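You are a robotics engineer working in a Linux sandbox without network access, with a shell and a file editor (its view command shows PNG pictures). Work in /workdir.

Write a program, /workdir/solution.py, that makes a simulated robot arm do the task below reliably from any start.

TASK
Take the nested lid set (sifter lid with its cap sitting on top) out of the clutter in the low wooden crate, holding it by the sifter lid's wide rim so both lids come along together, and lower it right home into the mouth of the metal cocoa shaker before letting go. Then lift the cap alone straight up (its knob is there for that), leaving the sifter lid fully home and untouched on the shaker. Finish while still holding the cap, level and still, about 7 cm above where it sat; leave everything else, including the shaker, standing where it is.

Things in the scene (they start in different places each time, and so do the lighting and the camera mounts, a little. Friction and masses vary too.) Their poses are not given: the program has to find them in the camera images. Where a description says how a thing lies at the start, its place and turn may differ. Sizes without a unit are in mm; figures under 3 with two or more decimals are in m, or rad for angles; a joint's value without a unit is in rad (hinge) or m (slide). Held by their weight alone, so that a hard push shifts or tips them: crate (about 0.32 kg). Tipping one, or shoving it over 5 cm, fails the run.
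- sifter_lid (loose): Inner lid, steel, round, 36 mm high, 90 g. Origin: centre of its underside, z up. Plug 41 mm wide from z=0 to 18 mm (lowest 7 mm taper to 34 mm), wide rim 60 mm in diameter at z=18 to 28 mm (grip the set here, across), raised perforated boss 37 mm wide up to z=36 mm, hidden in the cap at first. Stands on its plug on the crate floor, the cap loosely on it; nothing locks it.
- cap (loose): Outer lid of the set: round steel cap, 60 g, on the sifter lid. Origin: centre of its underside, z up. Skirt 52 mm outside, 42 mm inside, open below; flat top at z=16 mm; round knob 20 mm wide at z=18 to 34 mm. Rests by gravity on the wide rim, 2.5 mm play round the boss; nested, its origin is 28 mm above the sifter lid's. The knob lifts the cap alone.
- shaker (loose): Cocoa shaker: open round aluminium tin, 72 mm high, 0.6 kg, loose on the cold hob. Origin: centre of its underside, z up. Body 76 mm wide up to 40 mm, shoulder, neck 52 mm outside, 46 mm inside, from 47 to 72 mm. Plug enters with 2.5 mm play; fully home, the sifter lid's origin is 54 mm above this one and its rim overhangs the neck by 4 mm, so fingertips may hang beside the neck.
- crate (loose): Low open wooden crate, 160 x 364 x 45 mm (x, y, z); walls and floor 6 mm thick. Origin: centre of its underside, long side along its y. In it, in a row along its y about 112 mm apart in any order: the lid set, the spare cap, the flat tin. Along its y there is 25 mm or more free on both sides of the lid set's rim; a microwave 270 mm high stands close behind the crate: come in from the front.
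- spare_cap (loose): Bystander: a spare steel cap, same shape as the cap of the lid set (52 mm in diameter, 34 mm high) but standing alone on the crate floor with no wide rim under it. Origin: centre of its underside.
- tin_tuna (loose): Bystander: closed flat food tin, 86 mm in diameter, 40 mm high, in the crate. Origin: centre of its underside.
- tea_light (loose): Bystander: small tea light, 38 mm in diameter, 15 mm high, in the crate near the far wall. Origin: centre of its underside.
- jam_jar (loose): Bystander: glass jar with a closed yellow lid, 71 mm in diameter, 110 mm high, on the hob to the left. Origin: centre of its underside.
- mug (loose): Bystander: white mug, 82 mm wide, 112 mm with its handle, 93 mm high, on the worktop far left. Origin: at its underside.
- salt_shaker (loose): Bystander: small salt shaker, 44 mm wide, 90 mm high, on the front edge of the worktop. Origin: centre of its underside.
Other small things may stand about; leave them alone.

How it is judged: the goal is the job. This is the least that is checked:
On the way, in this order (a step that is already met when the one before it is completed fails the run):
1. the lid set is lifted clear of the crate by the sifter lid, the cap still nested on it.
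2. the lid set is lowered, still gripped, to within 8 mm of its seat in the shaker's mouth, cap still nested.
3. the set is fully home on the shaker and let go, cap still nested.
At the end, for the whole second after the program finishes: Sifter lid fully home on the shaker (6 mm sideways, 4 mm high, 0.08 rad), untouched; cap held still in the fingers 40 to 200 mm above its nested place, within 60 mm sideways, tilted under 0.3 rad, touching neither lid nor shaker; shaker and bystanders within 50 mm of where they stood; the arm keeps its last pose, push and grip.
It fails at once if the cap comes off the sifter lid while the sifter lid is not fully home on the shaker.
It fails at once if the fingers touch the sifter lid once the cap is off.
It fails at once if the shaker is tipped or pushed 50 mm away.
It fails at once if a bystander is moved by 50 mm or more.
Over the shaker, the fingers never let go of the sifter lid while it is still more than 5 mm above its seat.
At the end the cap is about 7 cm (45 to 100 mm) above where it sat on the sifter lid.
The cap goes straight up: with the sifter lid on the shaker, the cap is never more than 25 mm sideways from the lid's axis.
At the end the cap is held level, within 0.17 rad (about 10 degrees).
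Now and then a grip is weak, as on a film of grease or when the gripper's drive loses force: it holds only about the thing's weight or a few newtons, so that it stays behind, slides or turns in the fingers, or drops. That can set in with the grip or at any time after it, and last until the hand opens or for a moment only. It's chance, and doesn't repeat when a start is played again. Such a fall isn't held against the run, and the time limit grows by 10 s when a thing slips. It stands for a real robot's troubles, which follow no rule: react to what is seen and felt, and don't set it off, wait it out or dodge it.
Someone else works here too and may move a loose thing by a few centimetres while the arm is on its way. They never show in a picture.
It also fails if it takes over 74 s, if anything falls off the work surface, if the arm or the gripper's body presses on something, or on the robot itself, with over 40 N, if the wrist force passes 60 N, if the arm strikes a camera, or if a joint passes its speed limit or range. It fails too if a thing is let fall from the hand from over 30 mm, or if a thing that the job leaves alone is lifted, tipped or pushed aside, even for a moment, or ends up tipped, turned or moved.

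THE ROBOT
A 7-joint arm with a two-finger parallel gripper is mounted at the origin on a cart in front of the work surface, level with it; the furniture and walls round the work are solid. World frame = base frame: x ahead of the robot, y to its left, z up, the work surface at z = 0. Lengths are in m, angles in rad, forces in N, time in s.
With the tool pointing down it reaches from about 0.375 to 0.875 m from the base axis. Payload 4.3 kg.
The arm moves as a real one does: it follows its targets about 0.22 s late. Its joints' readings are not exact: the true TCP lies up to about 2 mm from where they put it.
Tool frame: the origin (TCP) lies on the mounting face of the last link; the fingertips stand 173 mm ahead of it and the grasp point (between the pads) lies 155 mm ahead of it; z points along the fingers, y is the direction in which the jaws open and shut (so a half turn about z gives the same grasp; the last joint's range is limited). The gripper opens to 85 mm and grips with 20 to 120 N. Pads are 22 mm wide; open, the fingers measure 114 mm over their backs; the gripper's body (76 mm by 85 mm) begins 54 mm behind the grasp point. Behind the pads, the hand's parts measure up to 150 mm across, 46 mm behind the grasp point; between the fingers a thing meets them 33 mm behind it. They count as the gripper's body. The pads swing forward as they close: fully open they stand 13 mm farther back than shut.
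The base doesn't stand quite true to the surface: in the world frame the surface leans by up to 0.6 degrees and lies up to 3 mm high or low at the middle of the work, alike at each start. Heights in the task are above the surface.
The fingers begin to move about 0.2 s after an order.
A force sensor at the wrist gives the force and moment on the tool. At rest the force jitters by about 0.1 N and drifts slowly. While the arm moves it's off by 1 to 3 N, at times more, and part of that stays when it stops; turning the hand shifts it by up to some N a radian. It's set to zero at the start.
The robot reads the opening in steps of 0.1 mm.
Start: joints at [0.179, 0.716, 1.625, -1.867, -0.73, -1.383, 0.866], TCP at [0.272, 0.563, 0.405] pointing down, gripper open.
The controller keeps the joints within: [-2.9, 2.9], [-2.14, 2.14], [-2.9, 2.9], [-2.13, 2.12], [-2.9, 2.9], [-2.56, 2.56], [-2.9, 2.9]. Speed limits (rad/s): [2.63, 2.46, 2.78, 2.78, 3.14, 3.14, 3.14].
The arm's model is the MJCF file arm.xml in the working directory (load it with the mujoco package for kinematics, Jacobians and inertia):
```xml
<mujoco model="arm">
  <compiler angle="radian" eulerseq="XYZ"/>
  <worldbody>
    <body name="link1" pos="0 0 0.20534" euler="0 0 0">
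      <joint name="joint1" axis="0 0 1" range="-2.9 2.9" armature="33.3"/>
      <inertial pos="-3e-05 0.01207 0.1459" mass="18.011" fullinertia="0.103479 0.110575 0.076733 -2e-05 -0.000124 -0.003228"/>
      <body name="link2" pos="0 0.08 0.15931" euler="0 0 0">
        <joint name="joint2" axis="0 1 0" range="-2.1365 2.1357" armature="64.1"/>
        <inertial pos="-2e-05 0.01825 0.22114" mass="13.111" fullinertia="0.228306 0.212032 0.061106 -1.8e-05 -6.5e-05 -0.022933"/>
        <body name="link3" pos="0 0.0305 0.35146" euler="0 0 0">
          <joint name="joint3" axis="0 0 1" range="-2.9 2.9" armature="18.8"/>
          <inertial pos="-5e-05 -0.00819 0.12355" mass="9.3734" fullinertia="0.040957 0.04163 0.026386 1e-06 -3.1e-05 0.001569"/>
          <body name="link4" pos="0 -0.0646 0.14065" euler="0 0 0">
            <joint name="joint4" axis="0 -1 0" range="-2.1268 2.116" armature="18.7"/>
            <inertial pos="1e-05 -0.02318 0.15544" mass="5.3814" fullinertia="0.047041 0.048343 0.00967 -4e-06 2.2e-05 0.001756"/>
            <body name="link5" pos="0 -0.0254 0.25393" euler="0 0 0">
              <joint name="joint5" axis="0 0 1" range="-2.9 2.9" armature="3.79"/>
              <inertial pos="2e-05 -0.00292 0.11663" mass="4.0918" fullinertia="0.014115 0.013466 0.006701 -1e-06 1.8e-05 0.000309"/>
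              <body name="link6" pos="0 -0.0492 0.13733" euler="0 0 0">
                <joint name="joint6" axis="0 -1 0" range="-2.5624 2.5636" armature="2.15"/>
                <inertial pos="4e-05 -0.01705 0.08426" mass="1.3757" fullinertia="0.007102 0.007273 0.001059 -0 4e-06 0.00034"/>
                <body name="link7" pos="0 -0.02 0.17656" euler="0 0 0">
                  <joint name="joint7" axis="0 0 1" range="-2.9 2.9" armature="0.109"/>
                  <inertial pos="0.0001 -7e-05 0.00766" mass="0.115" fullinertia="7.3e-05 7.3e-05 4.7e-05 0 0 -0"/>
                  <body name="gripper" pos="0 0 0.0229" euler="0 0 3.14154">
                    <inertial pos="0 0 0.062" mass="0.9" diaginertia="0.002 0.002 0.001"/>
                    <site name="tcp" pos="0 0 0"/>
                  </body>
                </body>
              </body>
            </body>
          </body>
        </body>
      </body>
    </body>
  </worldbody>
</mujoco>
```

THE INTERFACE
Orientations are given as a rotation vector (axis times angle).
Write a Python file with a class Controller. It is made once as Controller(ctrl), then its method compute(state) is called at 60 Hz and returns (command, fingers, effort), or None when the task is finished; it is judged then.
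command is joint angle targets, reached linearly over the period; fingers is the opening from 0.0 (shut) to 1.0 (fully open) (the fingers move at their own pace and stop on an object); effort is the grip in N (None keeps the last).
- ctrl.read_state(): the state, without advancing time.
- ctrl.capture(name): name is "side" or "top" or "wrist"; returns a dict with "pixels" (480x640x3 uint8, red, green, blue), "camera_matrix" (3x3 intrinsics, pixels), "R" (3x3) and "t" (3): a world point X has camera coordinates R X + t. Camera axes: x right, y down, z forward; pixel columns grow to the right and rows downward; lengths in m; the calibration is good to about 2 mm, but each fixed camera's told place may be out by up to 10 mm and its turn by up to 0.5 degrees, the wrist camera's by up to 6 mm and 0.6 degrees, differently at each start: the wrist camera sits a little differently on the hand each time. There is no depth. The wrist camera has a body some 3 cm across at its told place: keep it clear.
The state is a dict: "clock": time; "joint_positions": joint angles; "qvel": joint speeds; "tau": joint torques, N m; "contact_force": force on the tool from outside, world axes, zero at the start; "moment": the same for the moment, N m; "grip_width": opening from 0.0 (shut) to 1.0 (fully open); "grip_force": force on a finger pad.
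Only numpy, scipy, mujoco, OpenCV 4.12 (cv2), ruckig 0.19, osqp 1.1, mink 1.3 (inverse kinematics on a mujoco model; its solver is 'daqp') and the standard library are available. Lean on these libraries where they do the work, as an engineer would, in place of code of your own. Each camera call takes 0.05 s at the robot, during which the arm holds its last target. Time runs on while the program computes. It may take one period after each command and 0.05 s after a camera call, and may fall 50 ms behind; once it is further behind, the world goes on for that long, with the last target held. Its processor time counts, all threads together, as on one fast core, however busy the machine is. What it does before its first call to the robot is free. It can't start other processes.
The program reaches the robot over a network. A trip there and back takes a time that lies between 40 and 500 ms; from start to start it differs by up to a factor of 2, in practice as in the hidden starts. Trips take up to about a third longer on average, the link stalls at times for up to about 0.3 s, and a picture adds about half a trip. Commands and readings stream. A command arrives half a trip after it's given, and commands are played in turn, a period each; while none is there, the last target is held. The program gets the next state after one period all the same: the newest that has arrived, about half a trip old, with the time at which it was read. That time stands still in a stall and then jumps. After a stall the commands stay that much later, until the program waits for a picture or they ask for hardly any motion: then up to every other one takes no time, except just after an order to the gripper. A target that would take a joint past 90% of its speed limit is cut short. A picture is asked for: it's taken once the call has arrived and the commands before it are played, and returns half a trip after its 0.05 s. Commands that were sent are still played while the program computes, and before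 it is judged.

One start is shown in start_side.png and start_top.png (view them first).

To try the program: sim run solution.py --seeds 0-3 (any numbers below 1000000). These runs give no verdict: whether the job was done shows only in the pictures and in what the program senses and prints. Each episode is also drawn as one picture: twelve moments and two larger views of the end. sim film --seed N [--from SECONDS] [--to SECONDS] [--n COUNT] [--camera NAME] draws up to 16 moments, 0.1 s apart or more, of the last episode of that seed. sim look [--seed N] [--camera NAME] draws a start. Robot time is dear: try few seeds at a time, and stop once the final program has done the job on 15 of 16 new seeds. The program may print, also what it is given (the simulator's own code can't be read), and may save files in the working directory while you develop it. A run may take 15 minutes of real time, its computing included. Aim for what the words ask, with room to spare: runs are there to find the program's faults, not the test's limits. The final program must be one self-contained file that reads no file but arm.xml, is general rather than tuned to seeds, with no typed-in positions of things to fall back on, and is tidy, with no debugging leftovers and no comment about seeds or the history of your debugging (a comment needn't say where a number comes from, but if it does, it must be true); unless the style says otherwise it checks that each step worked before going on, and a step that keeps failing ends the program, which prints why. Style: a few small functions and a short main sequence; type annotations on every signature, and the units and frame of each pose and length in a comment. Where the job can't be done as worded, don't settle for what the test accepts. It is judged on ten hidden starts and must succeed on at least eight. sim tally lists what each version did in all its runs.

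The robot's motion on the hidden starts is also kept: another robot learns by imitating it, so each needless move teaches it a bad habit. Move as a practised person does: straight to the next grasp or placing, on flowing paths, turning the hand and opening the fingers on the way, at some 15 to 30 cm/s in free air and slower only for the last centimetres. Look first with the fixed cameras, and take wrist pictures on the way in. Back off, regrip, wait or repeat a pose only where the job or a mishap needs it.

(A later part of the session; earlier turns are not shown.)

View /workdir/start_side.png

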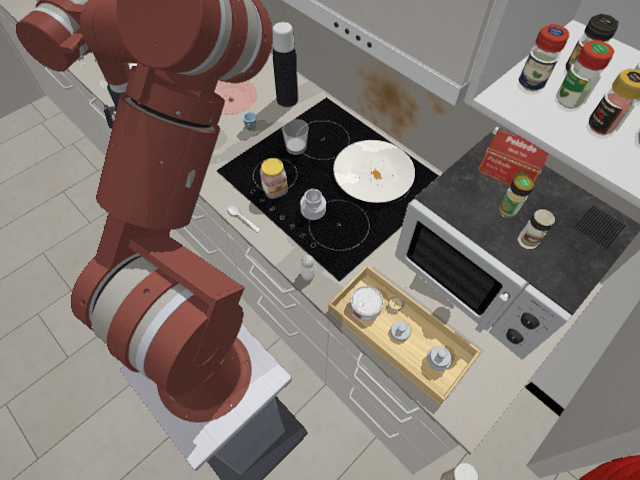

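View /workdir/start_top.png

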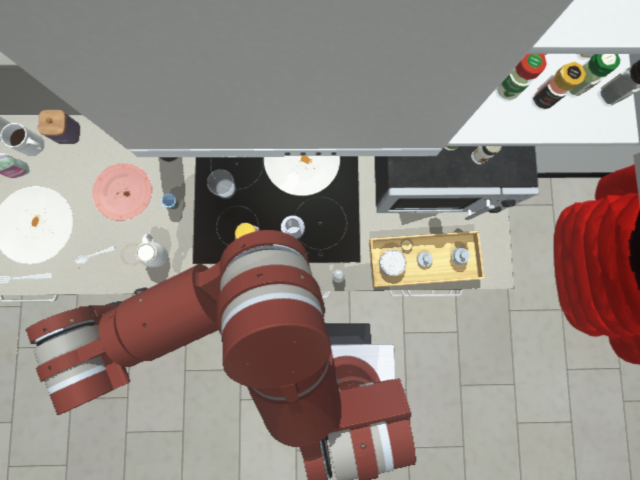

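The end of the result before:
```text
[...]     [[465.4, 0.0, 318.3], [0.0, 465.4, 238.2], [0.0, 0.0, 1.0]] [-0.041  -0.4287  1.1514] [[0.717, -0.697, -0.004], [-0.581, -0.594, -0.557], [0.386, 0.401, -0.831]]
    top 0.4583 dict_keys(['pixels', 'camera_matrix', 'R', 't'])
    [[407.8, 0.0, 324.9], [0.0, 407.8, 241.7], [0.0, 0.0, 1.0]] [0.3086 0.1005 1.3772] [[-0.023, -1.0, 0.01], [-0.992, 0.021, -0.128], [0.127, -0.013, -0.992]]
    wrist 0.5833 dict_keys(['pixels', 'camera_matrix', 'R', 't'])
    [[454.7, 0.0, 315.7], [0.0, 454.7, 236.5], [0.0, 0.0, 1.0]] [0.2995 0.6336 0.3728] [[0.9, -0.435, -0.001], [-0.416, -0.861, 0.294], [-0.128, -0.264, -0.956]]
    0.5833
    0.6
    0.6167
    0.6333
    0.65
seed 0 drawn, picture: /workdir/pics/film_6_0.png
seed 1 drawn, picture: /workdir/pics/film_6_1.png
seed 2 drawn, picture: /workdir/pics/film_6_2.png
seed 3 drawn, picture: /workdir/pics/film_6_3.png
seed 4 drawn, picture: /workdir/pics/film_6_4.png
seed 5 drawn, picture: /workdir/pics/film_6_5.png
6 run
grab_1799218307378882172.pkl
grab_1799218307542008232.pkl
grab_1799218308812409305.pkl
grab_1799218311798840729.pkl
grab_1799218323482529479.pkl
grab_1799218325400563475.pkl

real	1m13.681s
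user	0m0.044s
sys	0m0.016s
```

```bash
cd /workdir; cat > dev/ortho.py <<'E'
import numpy as np, pickle, glob, cv2, mujoco
def ortho(c,z,x0=0.25,x1=0.85,y0=-0.5,y1=0.45,res=0.001):
    xs=np.arange(x1,x0,-res); ys=np.arange(y1,y0,-res)
    X,Y=np.meshgrid(xs,ys,indexing='ij'); P=np.stack([X,Y,0*X+z],-1)
    u=(P@c['R'].T+c['t'])@c['camera_matrix'].T
    return cv2.remap(c['pixels'],(u[...,0]/u[...,2]).astype('f4'),(u[...,1]/u[...,2]).astype('f4'),cv2.INTER_CUBIC)
if __name__=='__main__':
  fs=sorted(glob.glob('data/grab_*'))
  for k in range(2):
    rows=[]
    for f in fs[3*k:3*k+3]:
        d=pickle.load(open(f,'rb')); rows.append(np.hstack([ortho(d['side'],.035,.3,.75),ortho(d['top'],.035,.3,.75)]))
    cv2.imwrite(f'pics/o{k}.png',np.vstack(rows)[...,::-1])
  m=mujoco.MjModel.from_xml_path('arm.xml'); dd=mujoco.MjData(m); dd.qpos[:]=d['state']['joint_positions']; mujoco.mj_forward(m,dd)
  Rt=dd.site_xmat[0].reshape(3,3); p=dd.site_xpos[0]; w=d['wrist']; print(Rt,p)
  print('cam in tool',Rt.T@(-w['R'].T@w['t']-p), Rt.T@w['R'].T)
  print(dd.xpos)
E
python dev/ortho.py
```

View /workdir/pics/o0.png

View /workdir/pics/o1.png

View /workdir/pics/film_6_0.png

```text
[[ 4.35645462e-01  9.00118166e-01 -5.64551448e-04]
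 [ 9.00118036e-01 -4.35645745e-01 -5.52913522e-04]
 [-7.43631941e-04 -2.67288674e-04 -9.99999688e-01]] [0.27233151 0.5624374  0.40430204]
cam in tool [ 0.07592078 -0.00652996  0.03148249] [[ 8.03664555e-04 -9.56121723e-01 -2.92968606e-01]
 [ 9.99999579e-01  8.97898294e-04 -1.87173116e-04]
 [ 4.42016294e-04 -2.92968332e-01  9.56122043e-01]]
[[ 0.          0.          0.        ]
 [ 0.          0.          0.20534   ]
 [-0.01421195  0.07872751  0.36465   ]
 [ 0.20744464  0.14973412  0.62975526]
 [ 0.34558721  0.17818326  0.69349583]
 [ 0.26354279  0.41118969  0.62944647]
 [ 0.25414235  0.55448263  0.60377677]
 [ 0.27234444  0.56245006  0.42720203]
 [ 0.27233151  0.5624374   0.40430204]]
```

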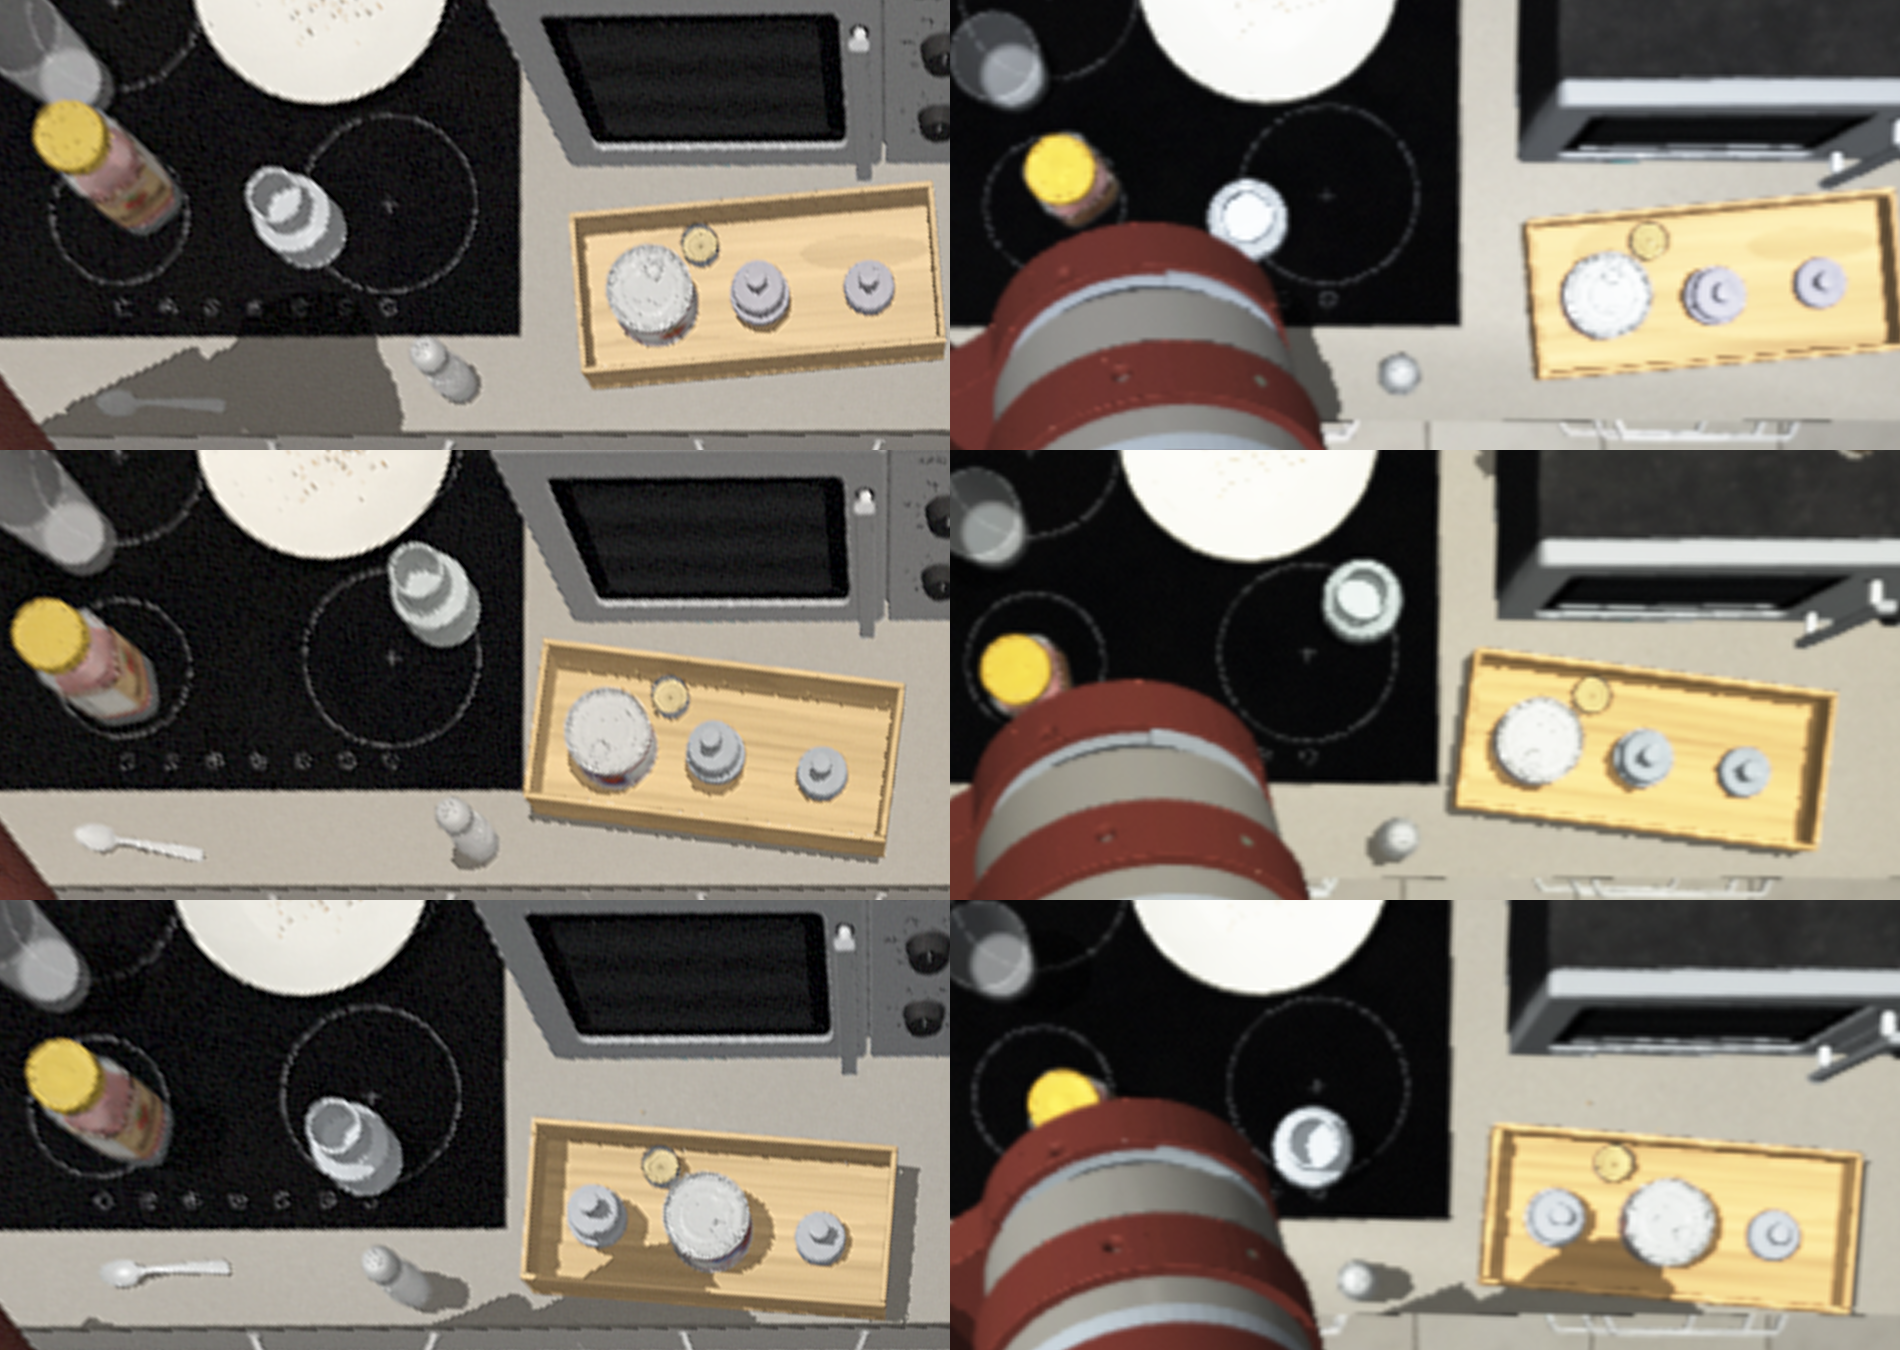

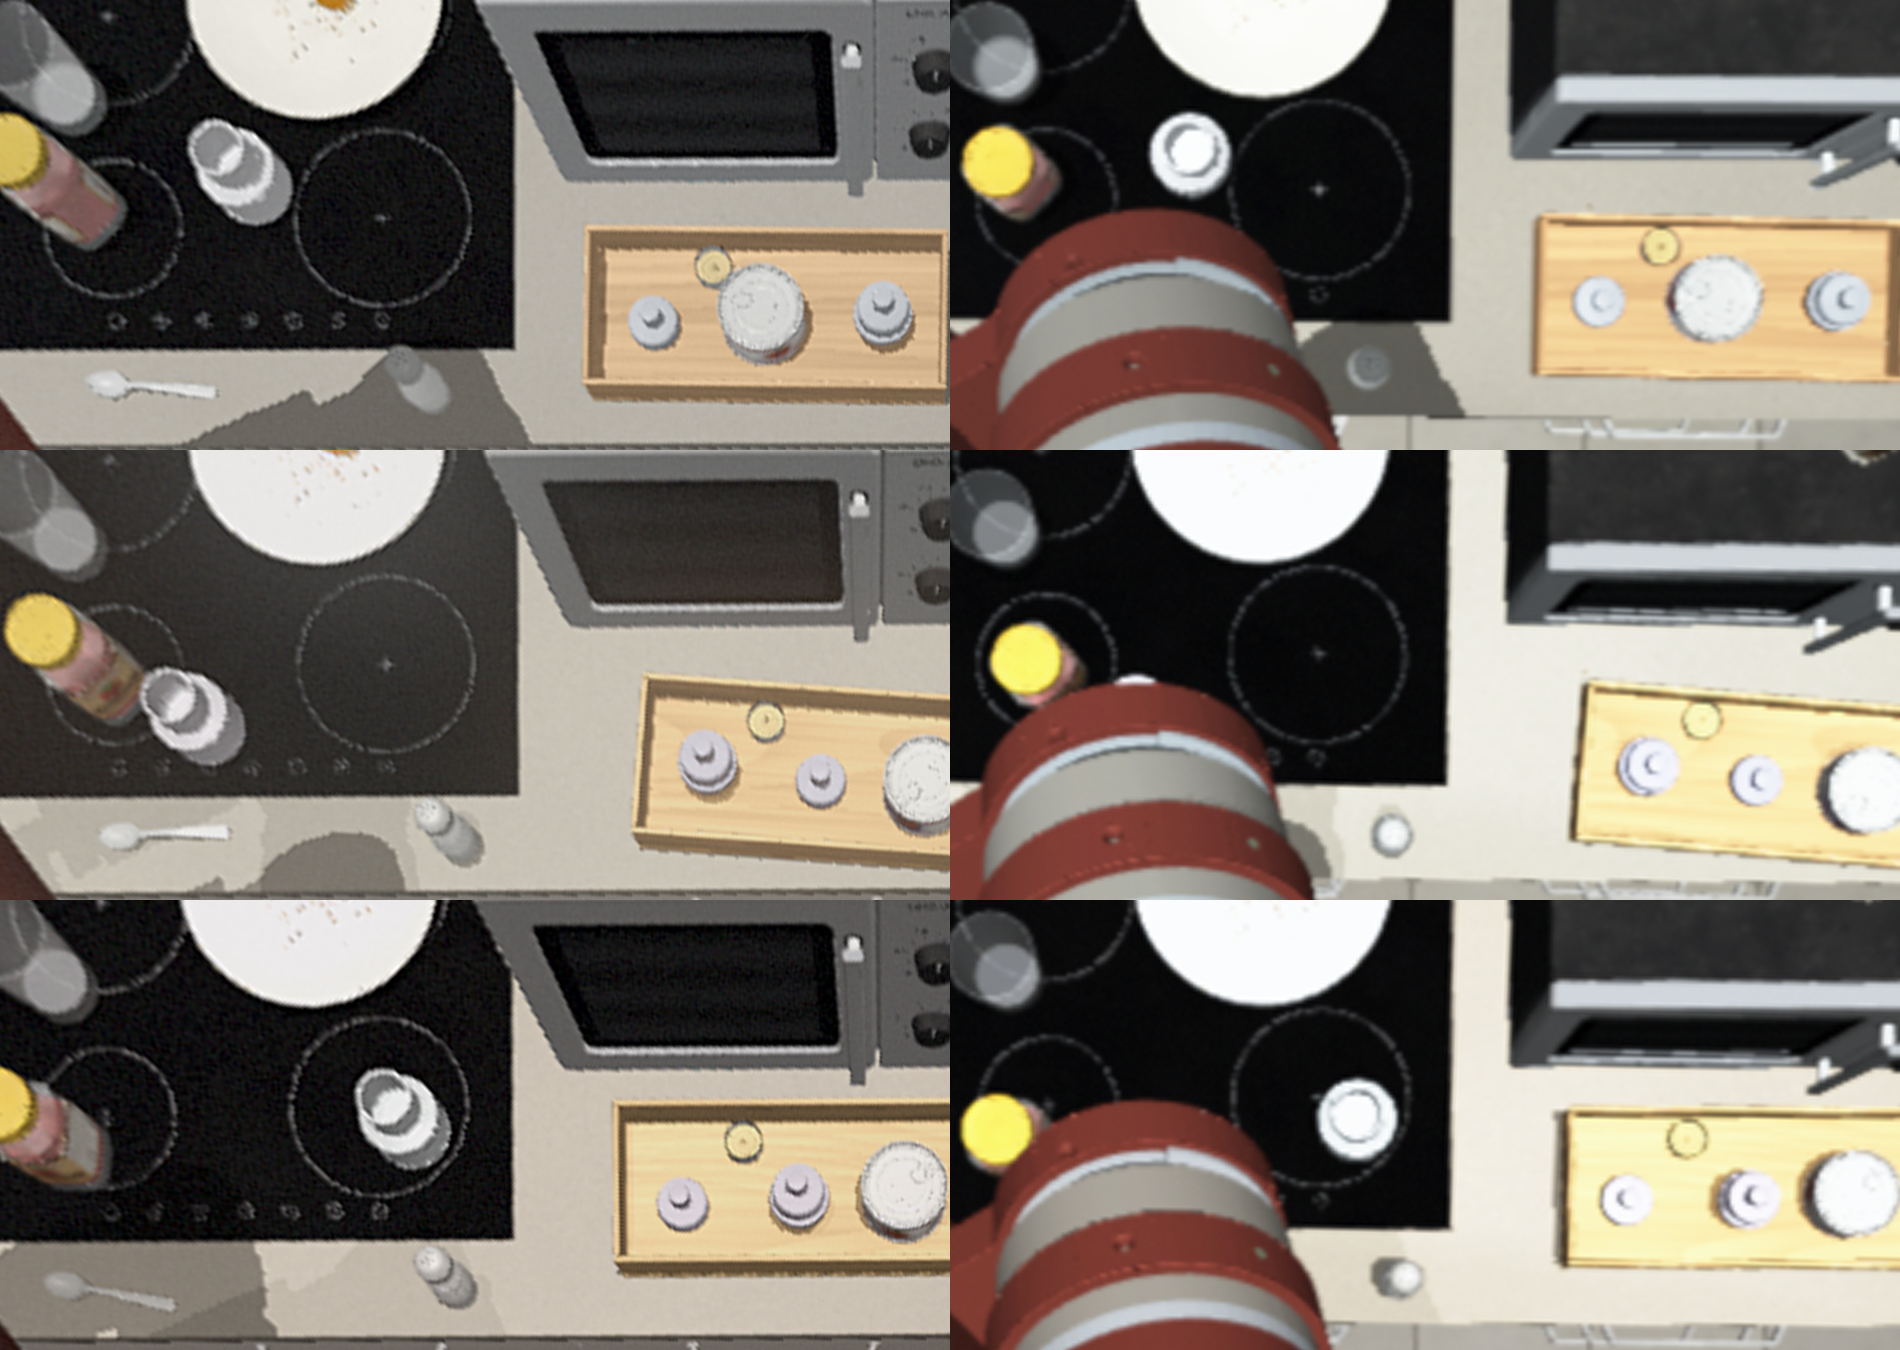

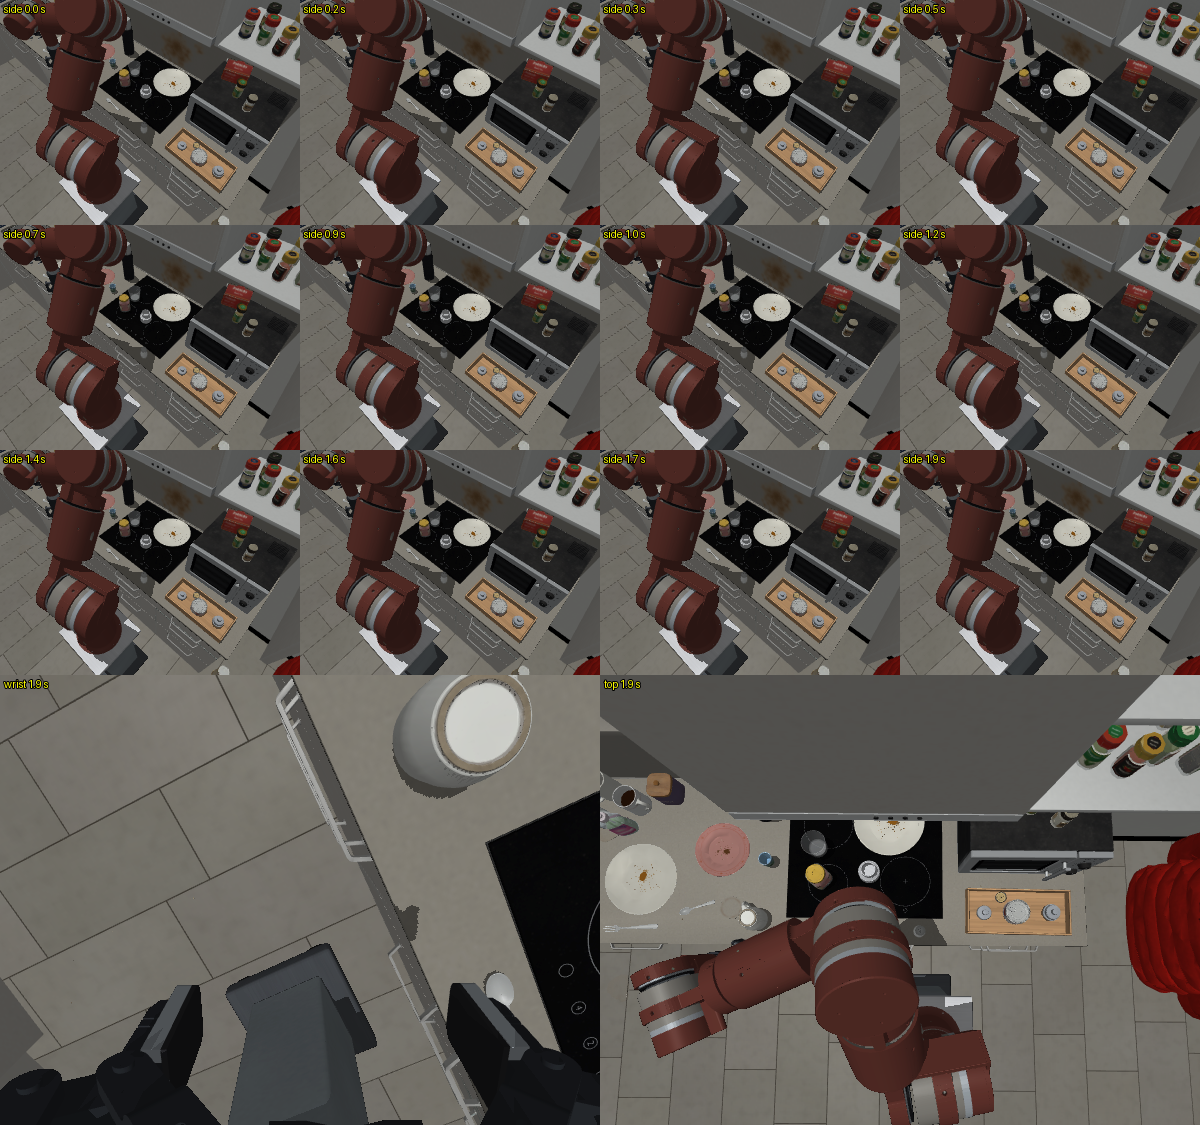

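```bash
cd /workdir; cat > dev/v.py <<'E'
import pickle,glob,cv2,numpy as np
d=pickle.load(open(sorted(glob.glob('data/grab_*'))[0],'rb'))
cv2.imwrite('pics/a.png',cv2.resize(d['side']['pixels'],None,fx=2.5,fy=2.5,interpolation=cv2.INTER_CUBIC)[...,::-1])
cv2.imwrite('pics/b.png',cv2.resize(d['top']['pixels'],None,fx=2.5,fy=2.5,interpolation=cv2.INTER_CUBIC)[...,::-1])
ims=[pickle.load(open(f,'rb'))['wrist']['pixels'] for f in sorted(glob.glob('data/grab_*'))]
ims=[(255*(i/255.)**.6).astype('u1') for i in ims]
cv2.imwrite('pics/c.png',np.vstack([np.hstack(ims[:3]),np.hstack(ims[3:])])[...,::-1])
E
python dev/v.py
```

View /workdir/pics/a.png

View /workdir/pics/b.png

View /workdir/pics/c.png

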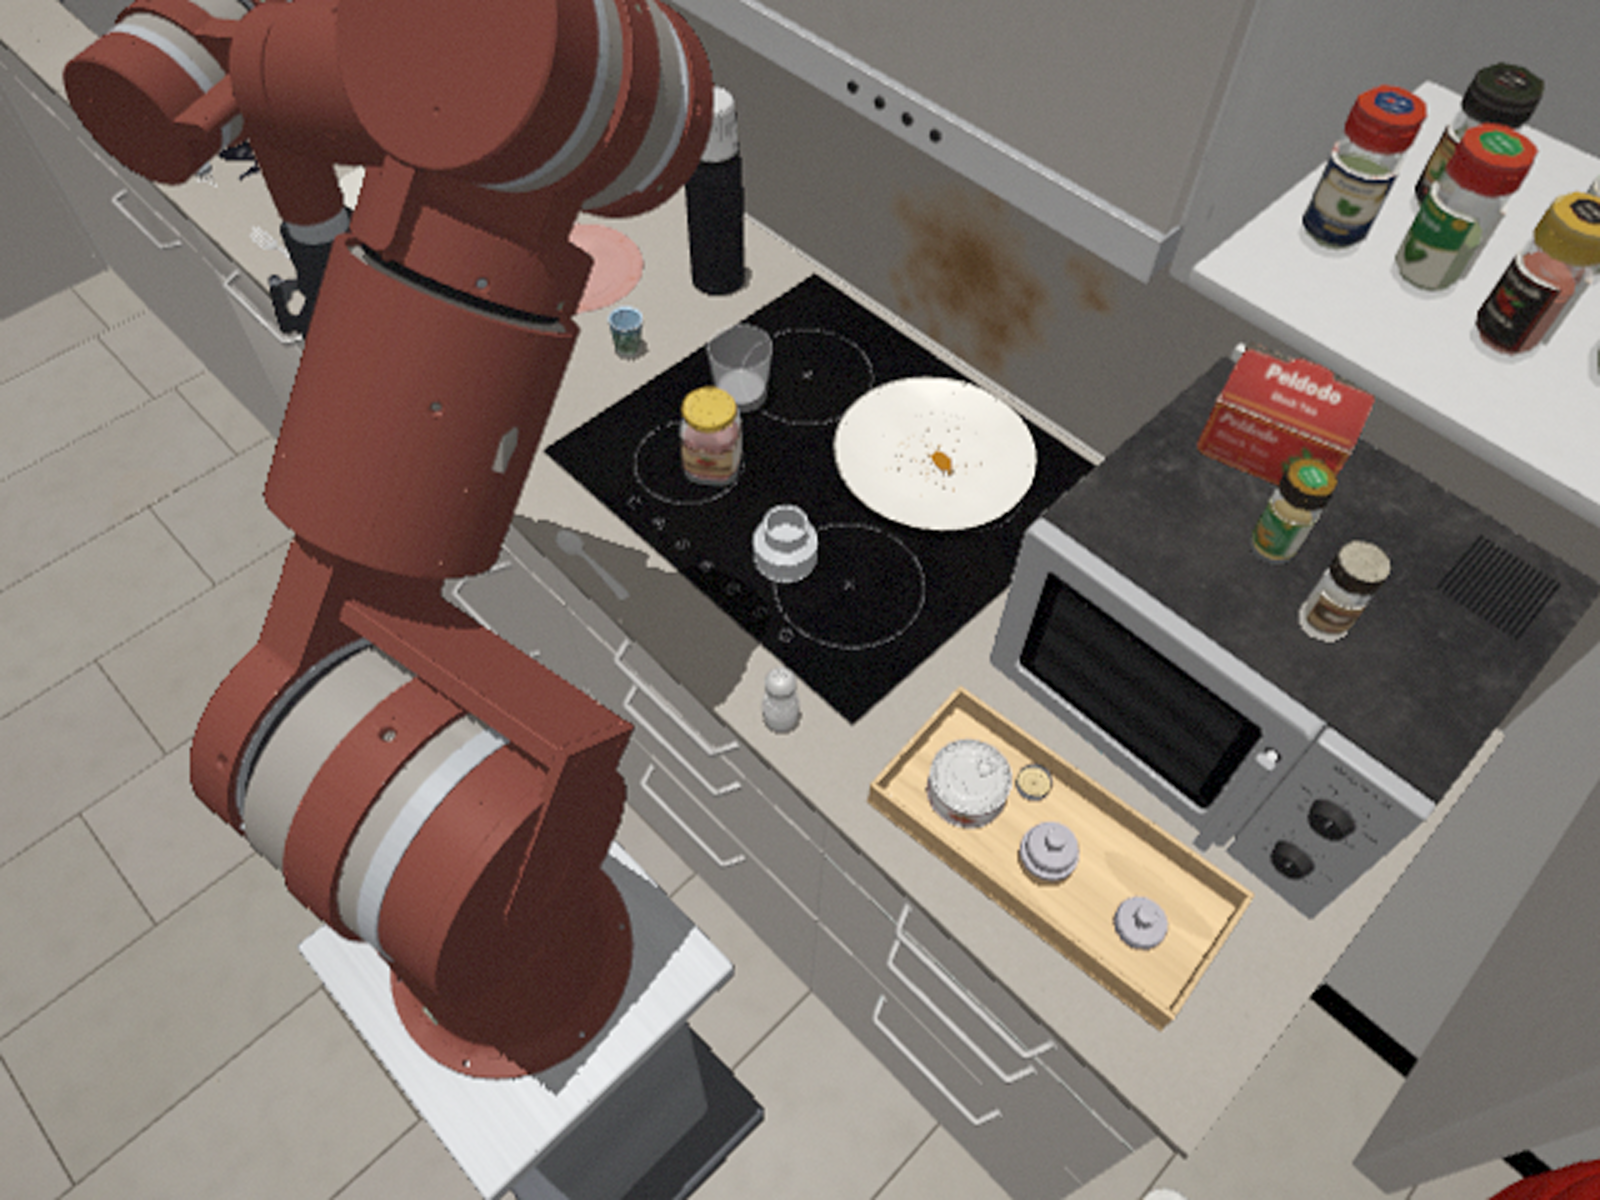

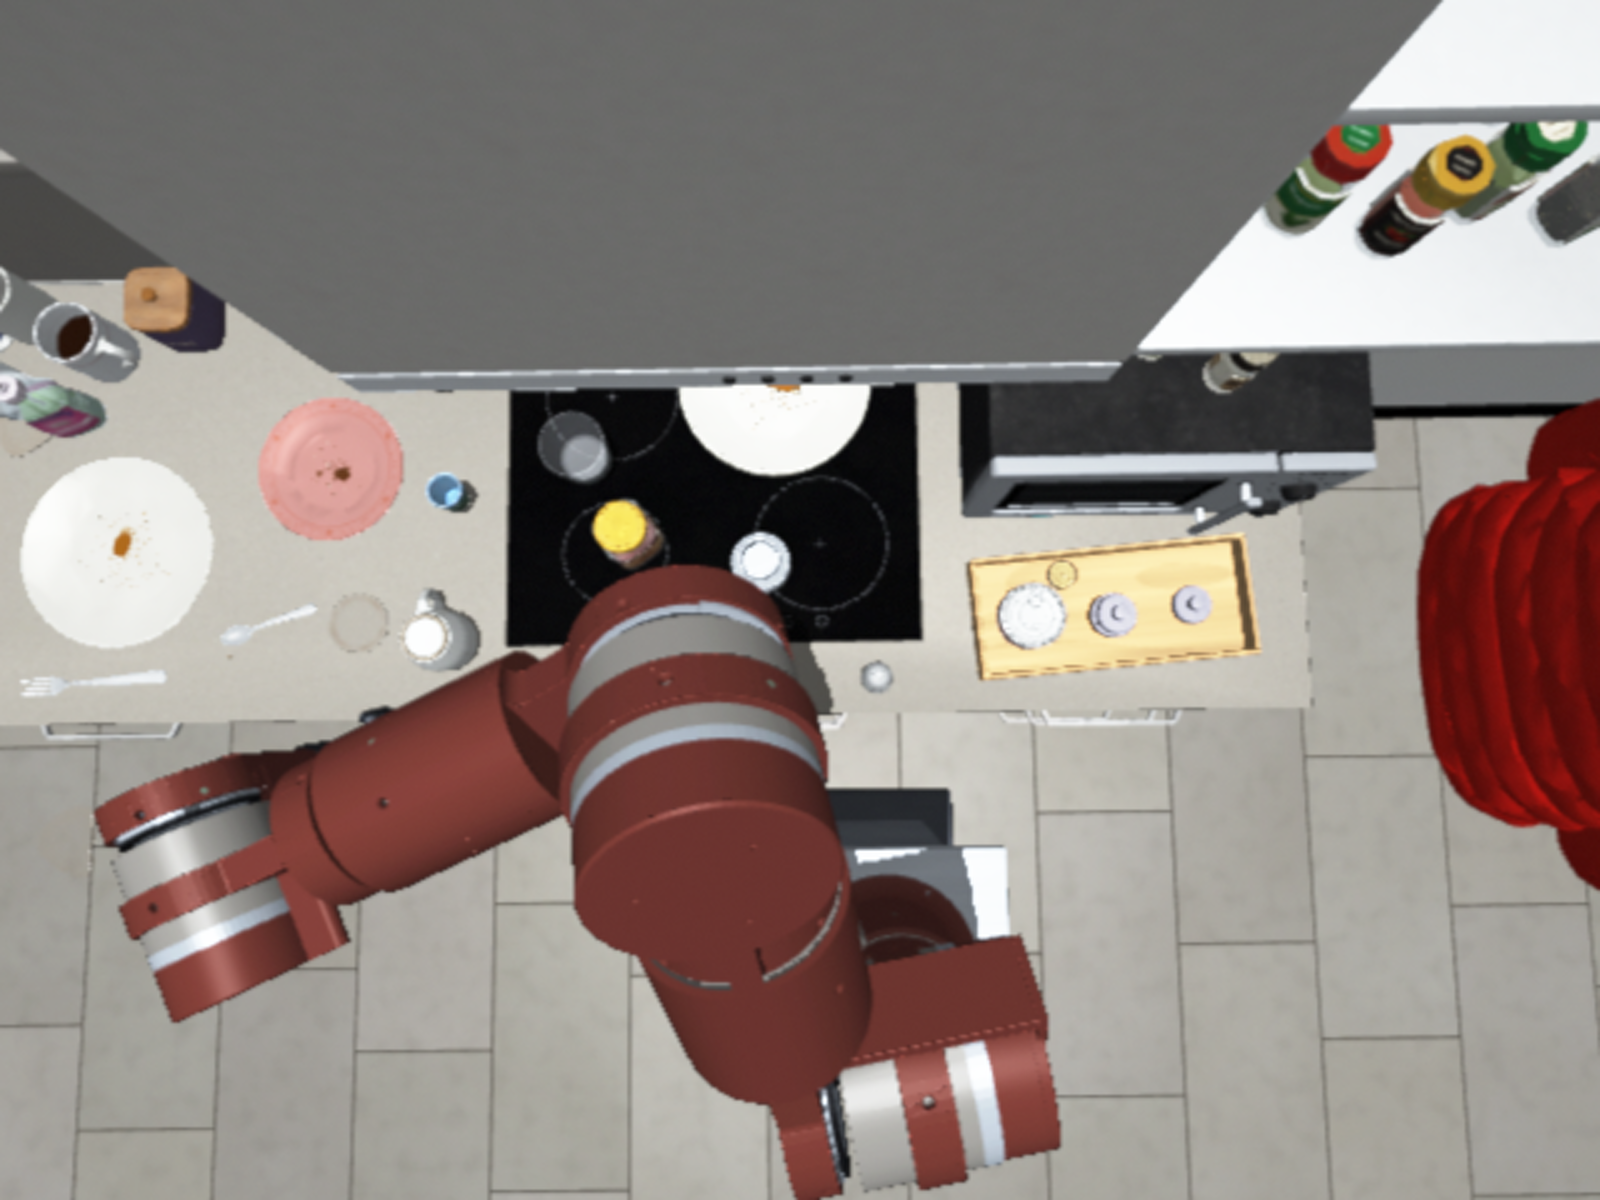

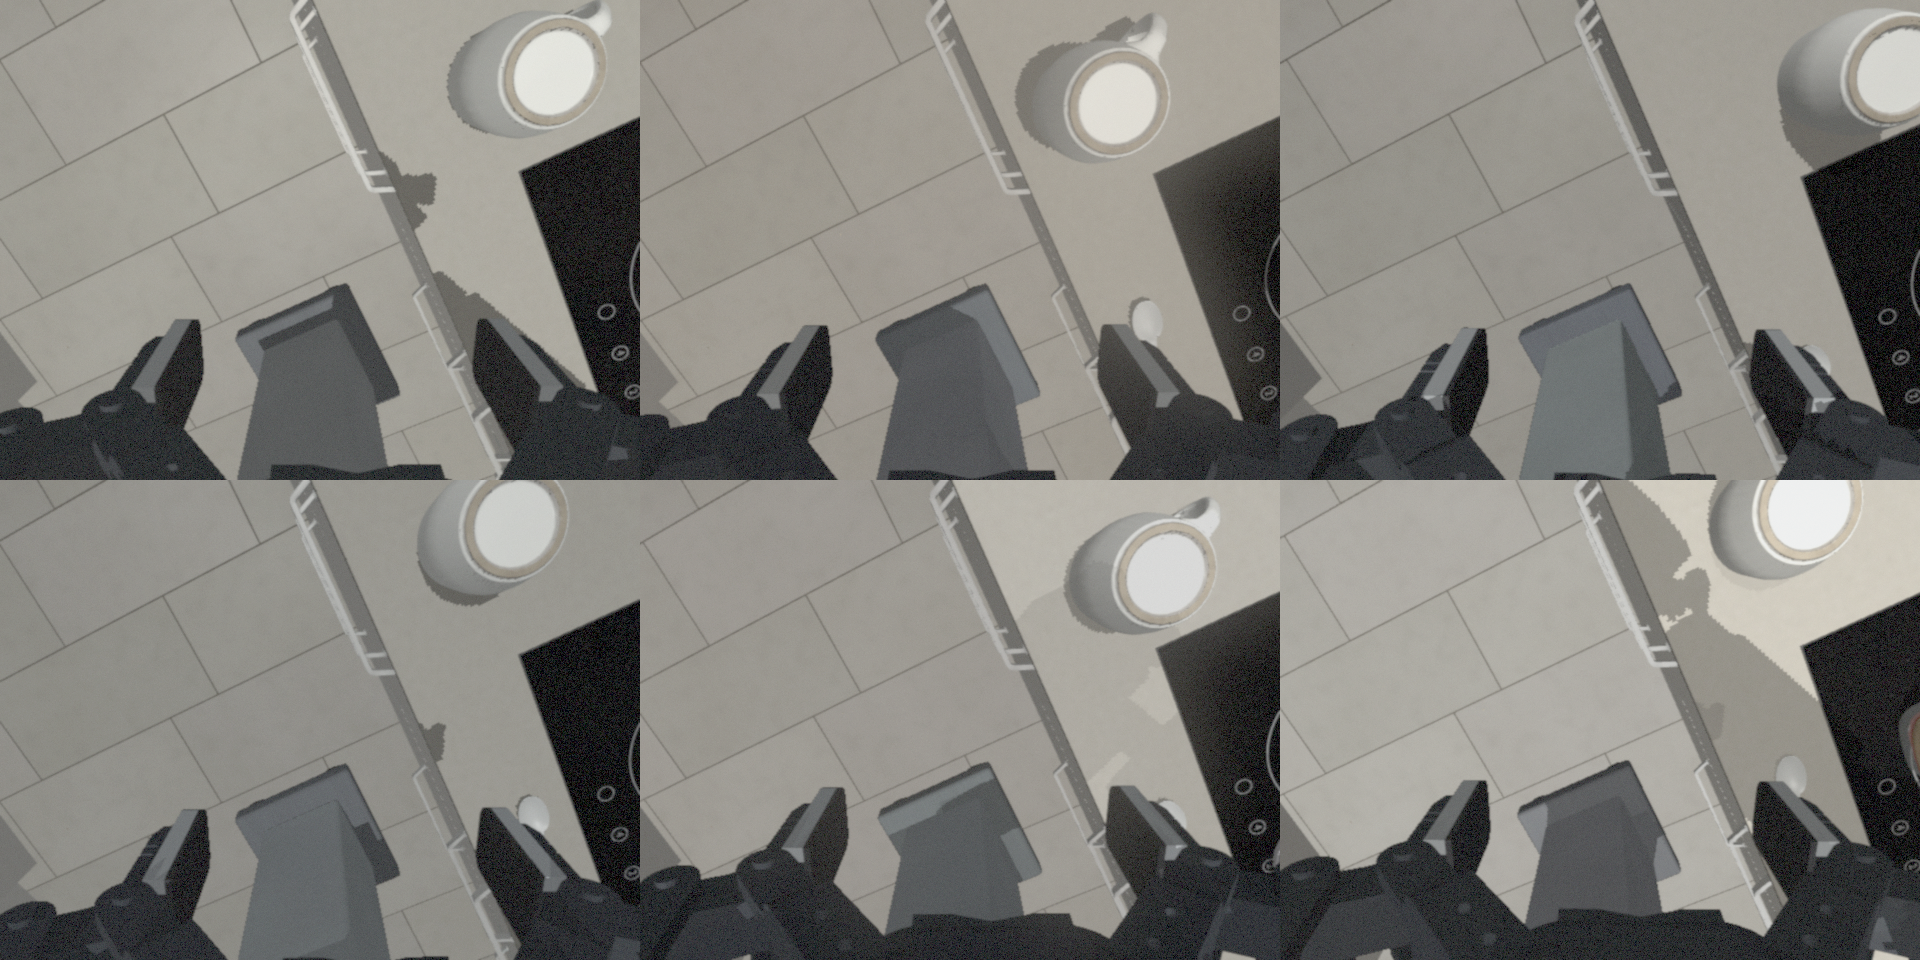

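```bash
cd /workdir; cat > dev/tri.py <<'E'
import pickle,glob,cv2,numpy as np
d=pickle.load(open(sorted(glob.glob('data/grab_*'))[0],'rb'))
P=[d[n]['camera_matrix']@np.c_[d[n]['R'],d[n]['t']] for n in('side','top')]
for n,a,b in [('hood low R',(1147,280),(1110,380)),('hood btn',(935,135),(846,378)),('shelf',(1195,270),(1140,349)),('mw top L',(1030,533),(995,474)),('mw top R',(1425,817),(1375,468)),('handle top',(1268,757),(1247,492)),('handle bot',(1203,845),(1192,528)),('hob FR',(853,722),(921,638)),('hob FL',(546,452),(507,645)),('jar',(709,408),(620,526)),('salt',(780,680),(877,676))]:
    X=cv2.triangulatePoints(P[0],P[1],(np.array(a,float)+.5)/2.5-.5,(np.array(b,float)+.5)/2.5-.5); print(n,(X[:3,0]/X[3,0]).round(3))
E
python dev/tri.py
```

```text
hood low R [ 0.587 -0.146  0.599]
hood btn [0.588 0.062 0.61 ]
shelf [ 0.609 -0.168  0.609]
mw top L [ 0.591 -0.118  0.266]
mw top R [ 0.589 -0.532  0.283]
handle top [ 0.574 -0.411  0.236]
handle bot [ 0.565 -0.417  0.055]
hob FR [ 0.428 -0.061  0.013]
hob FL [ 0.429  0.497 -0.005]
jar [0.567 0.325 0.111]
salt [0.376 0.004 0.087]
```

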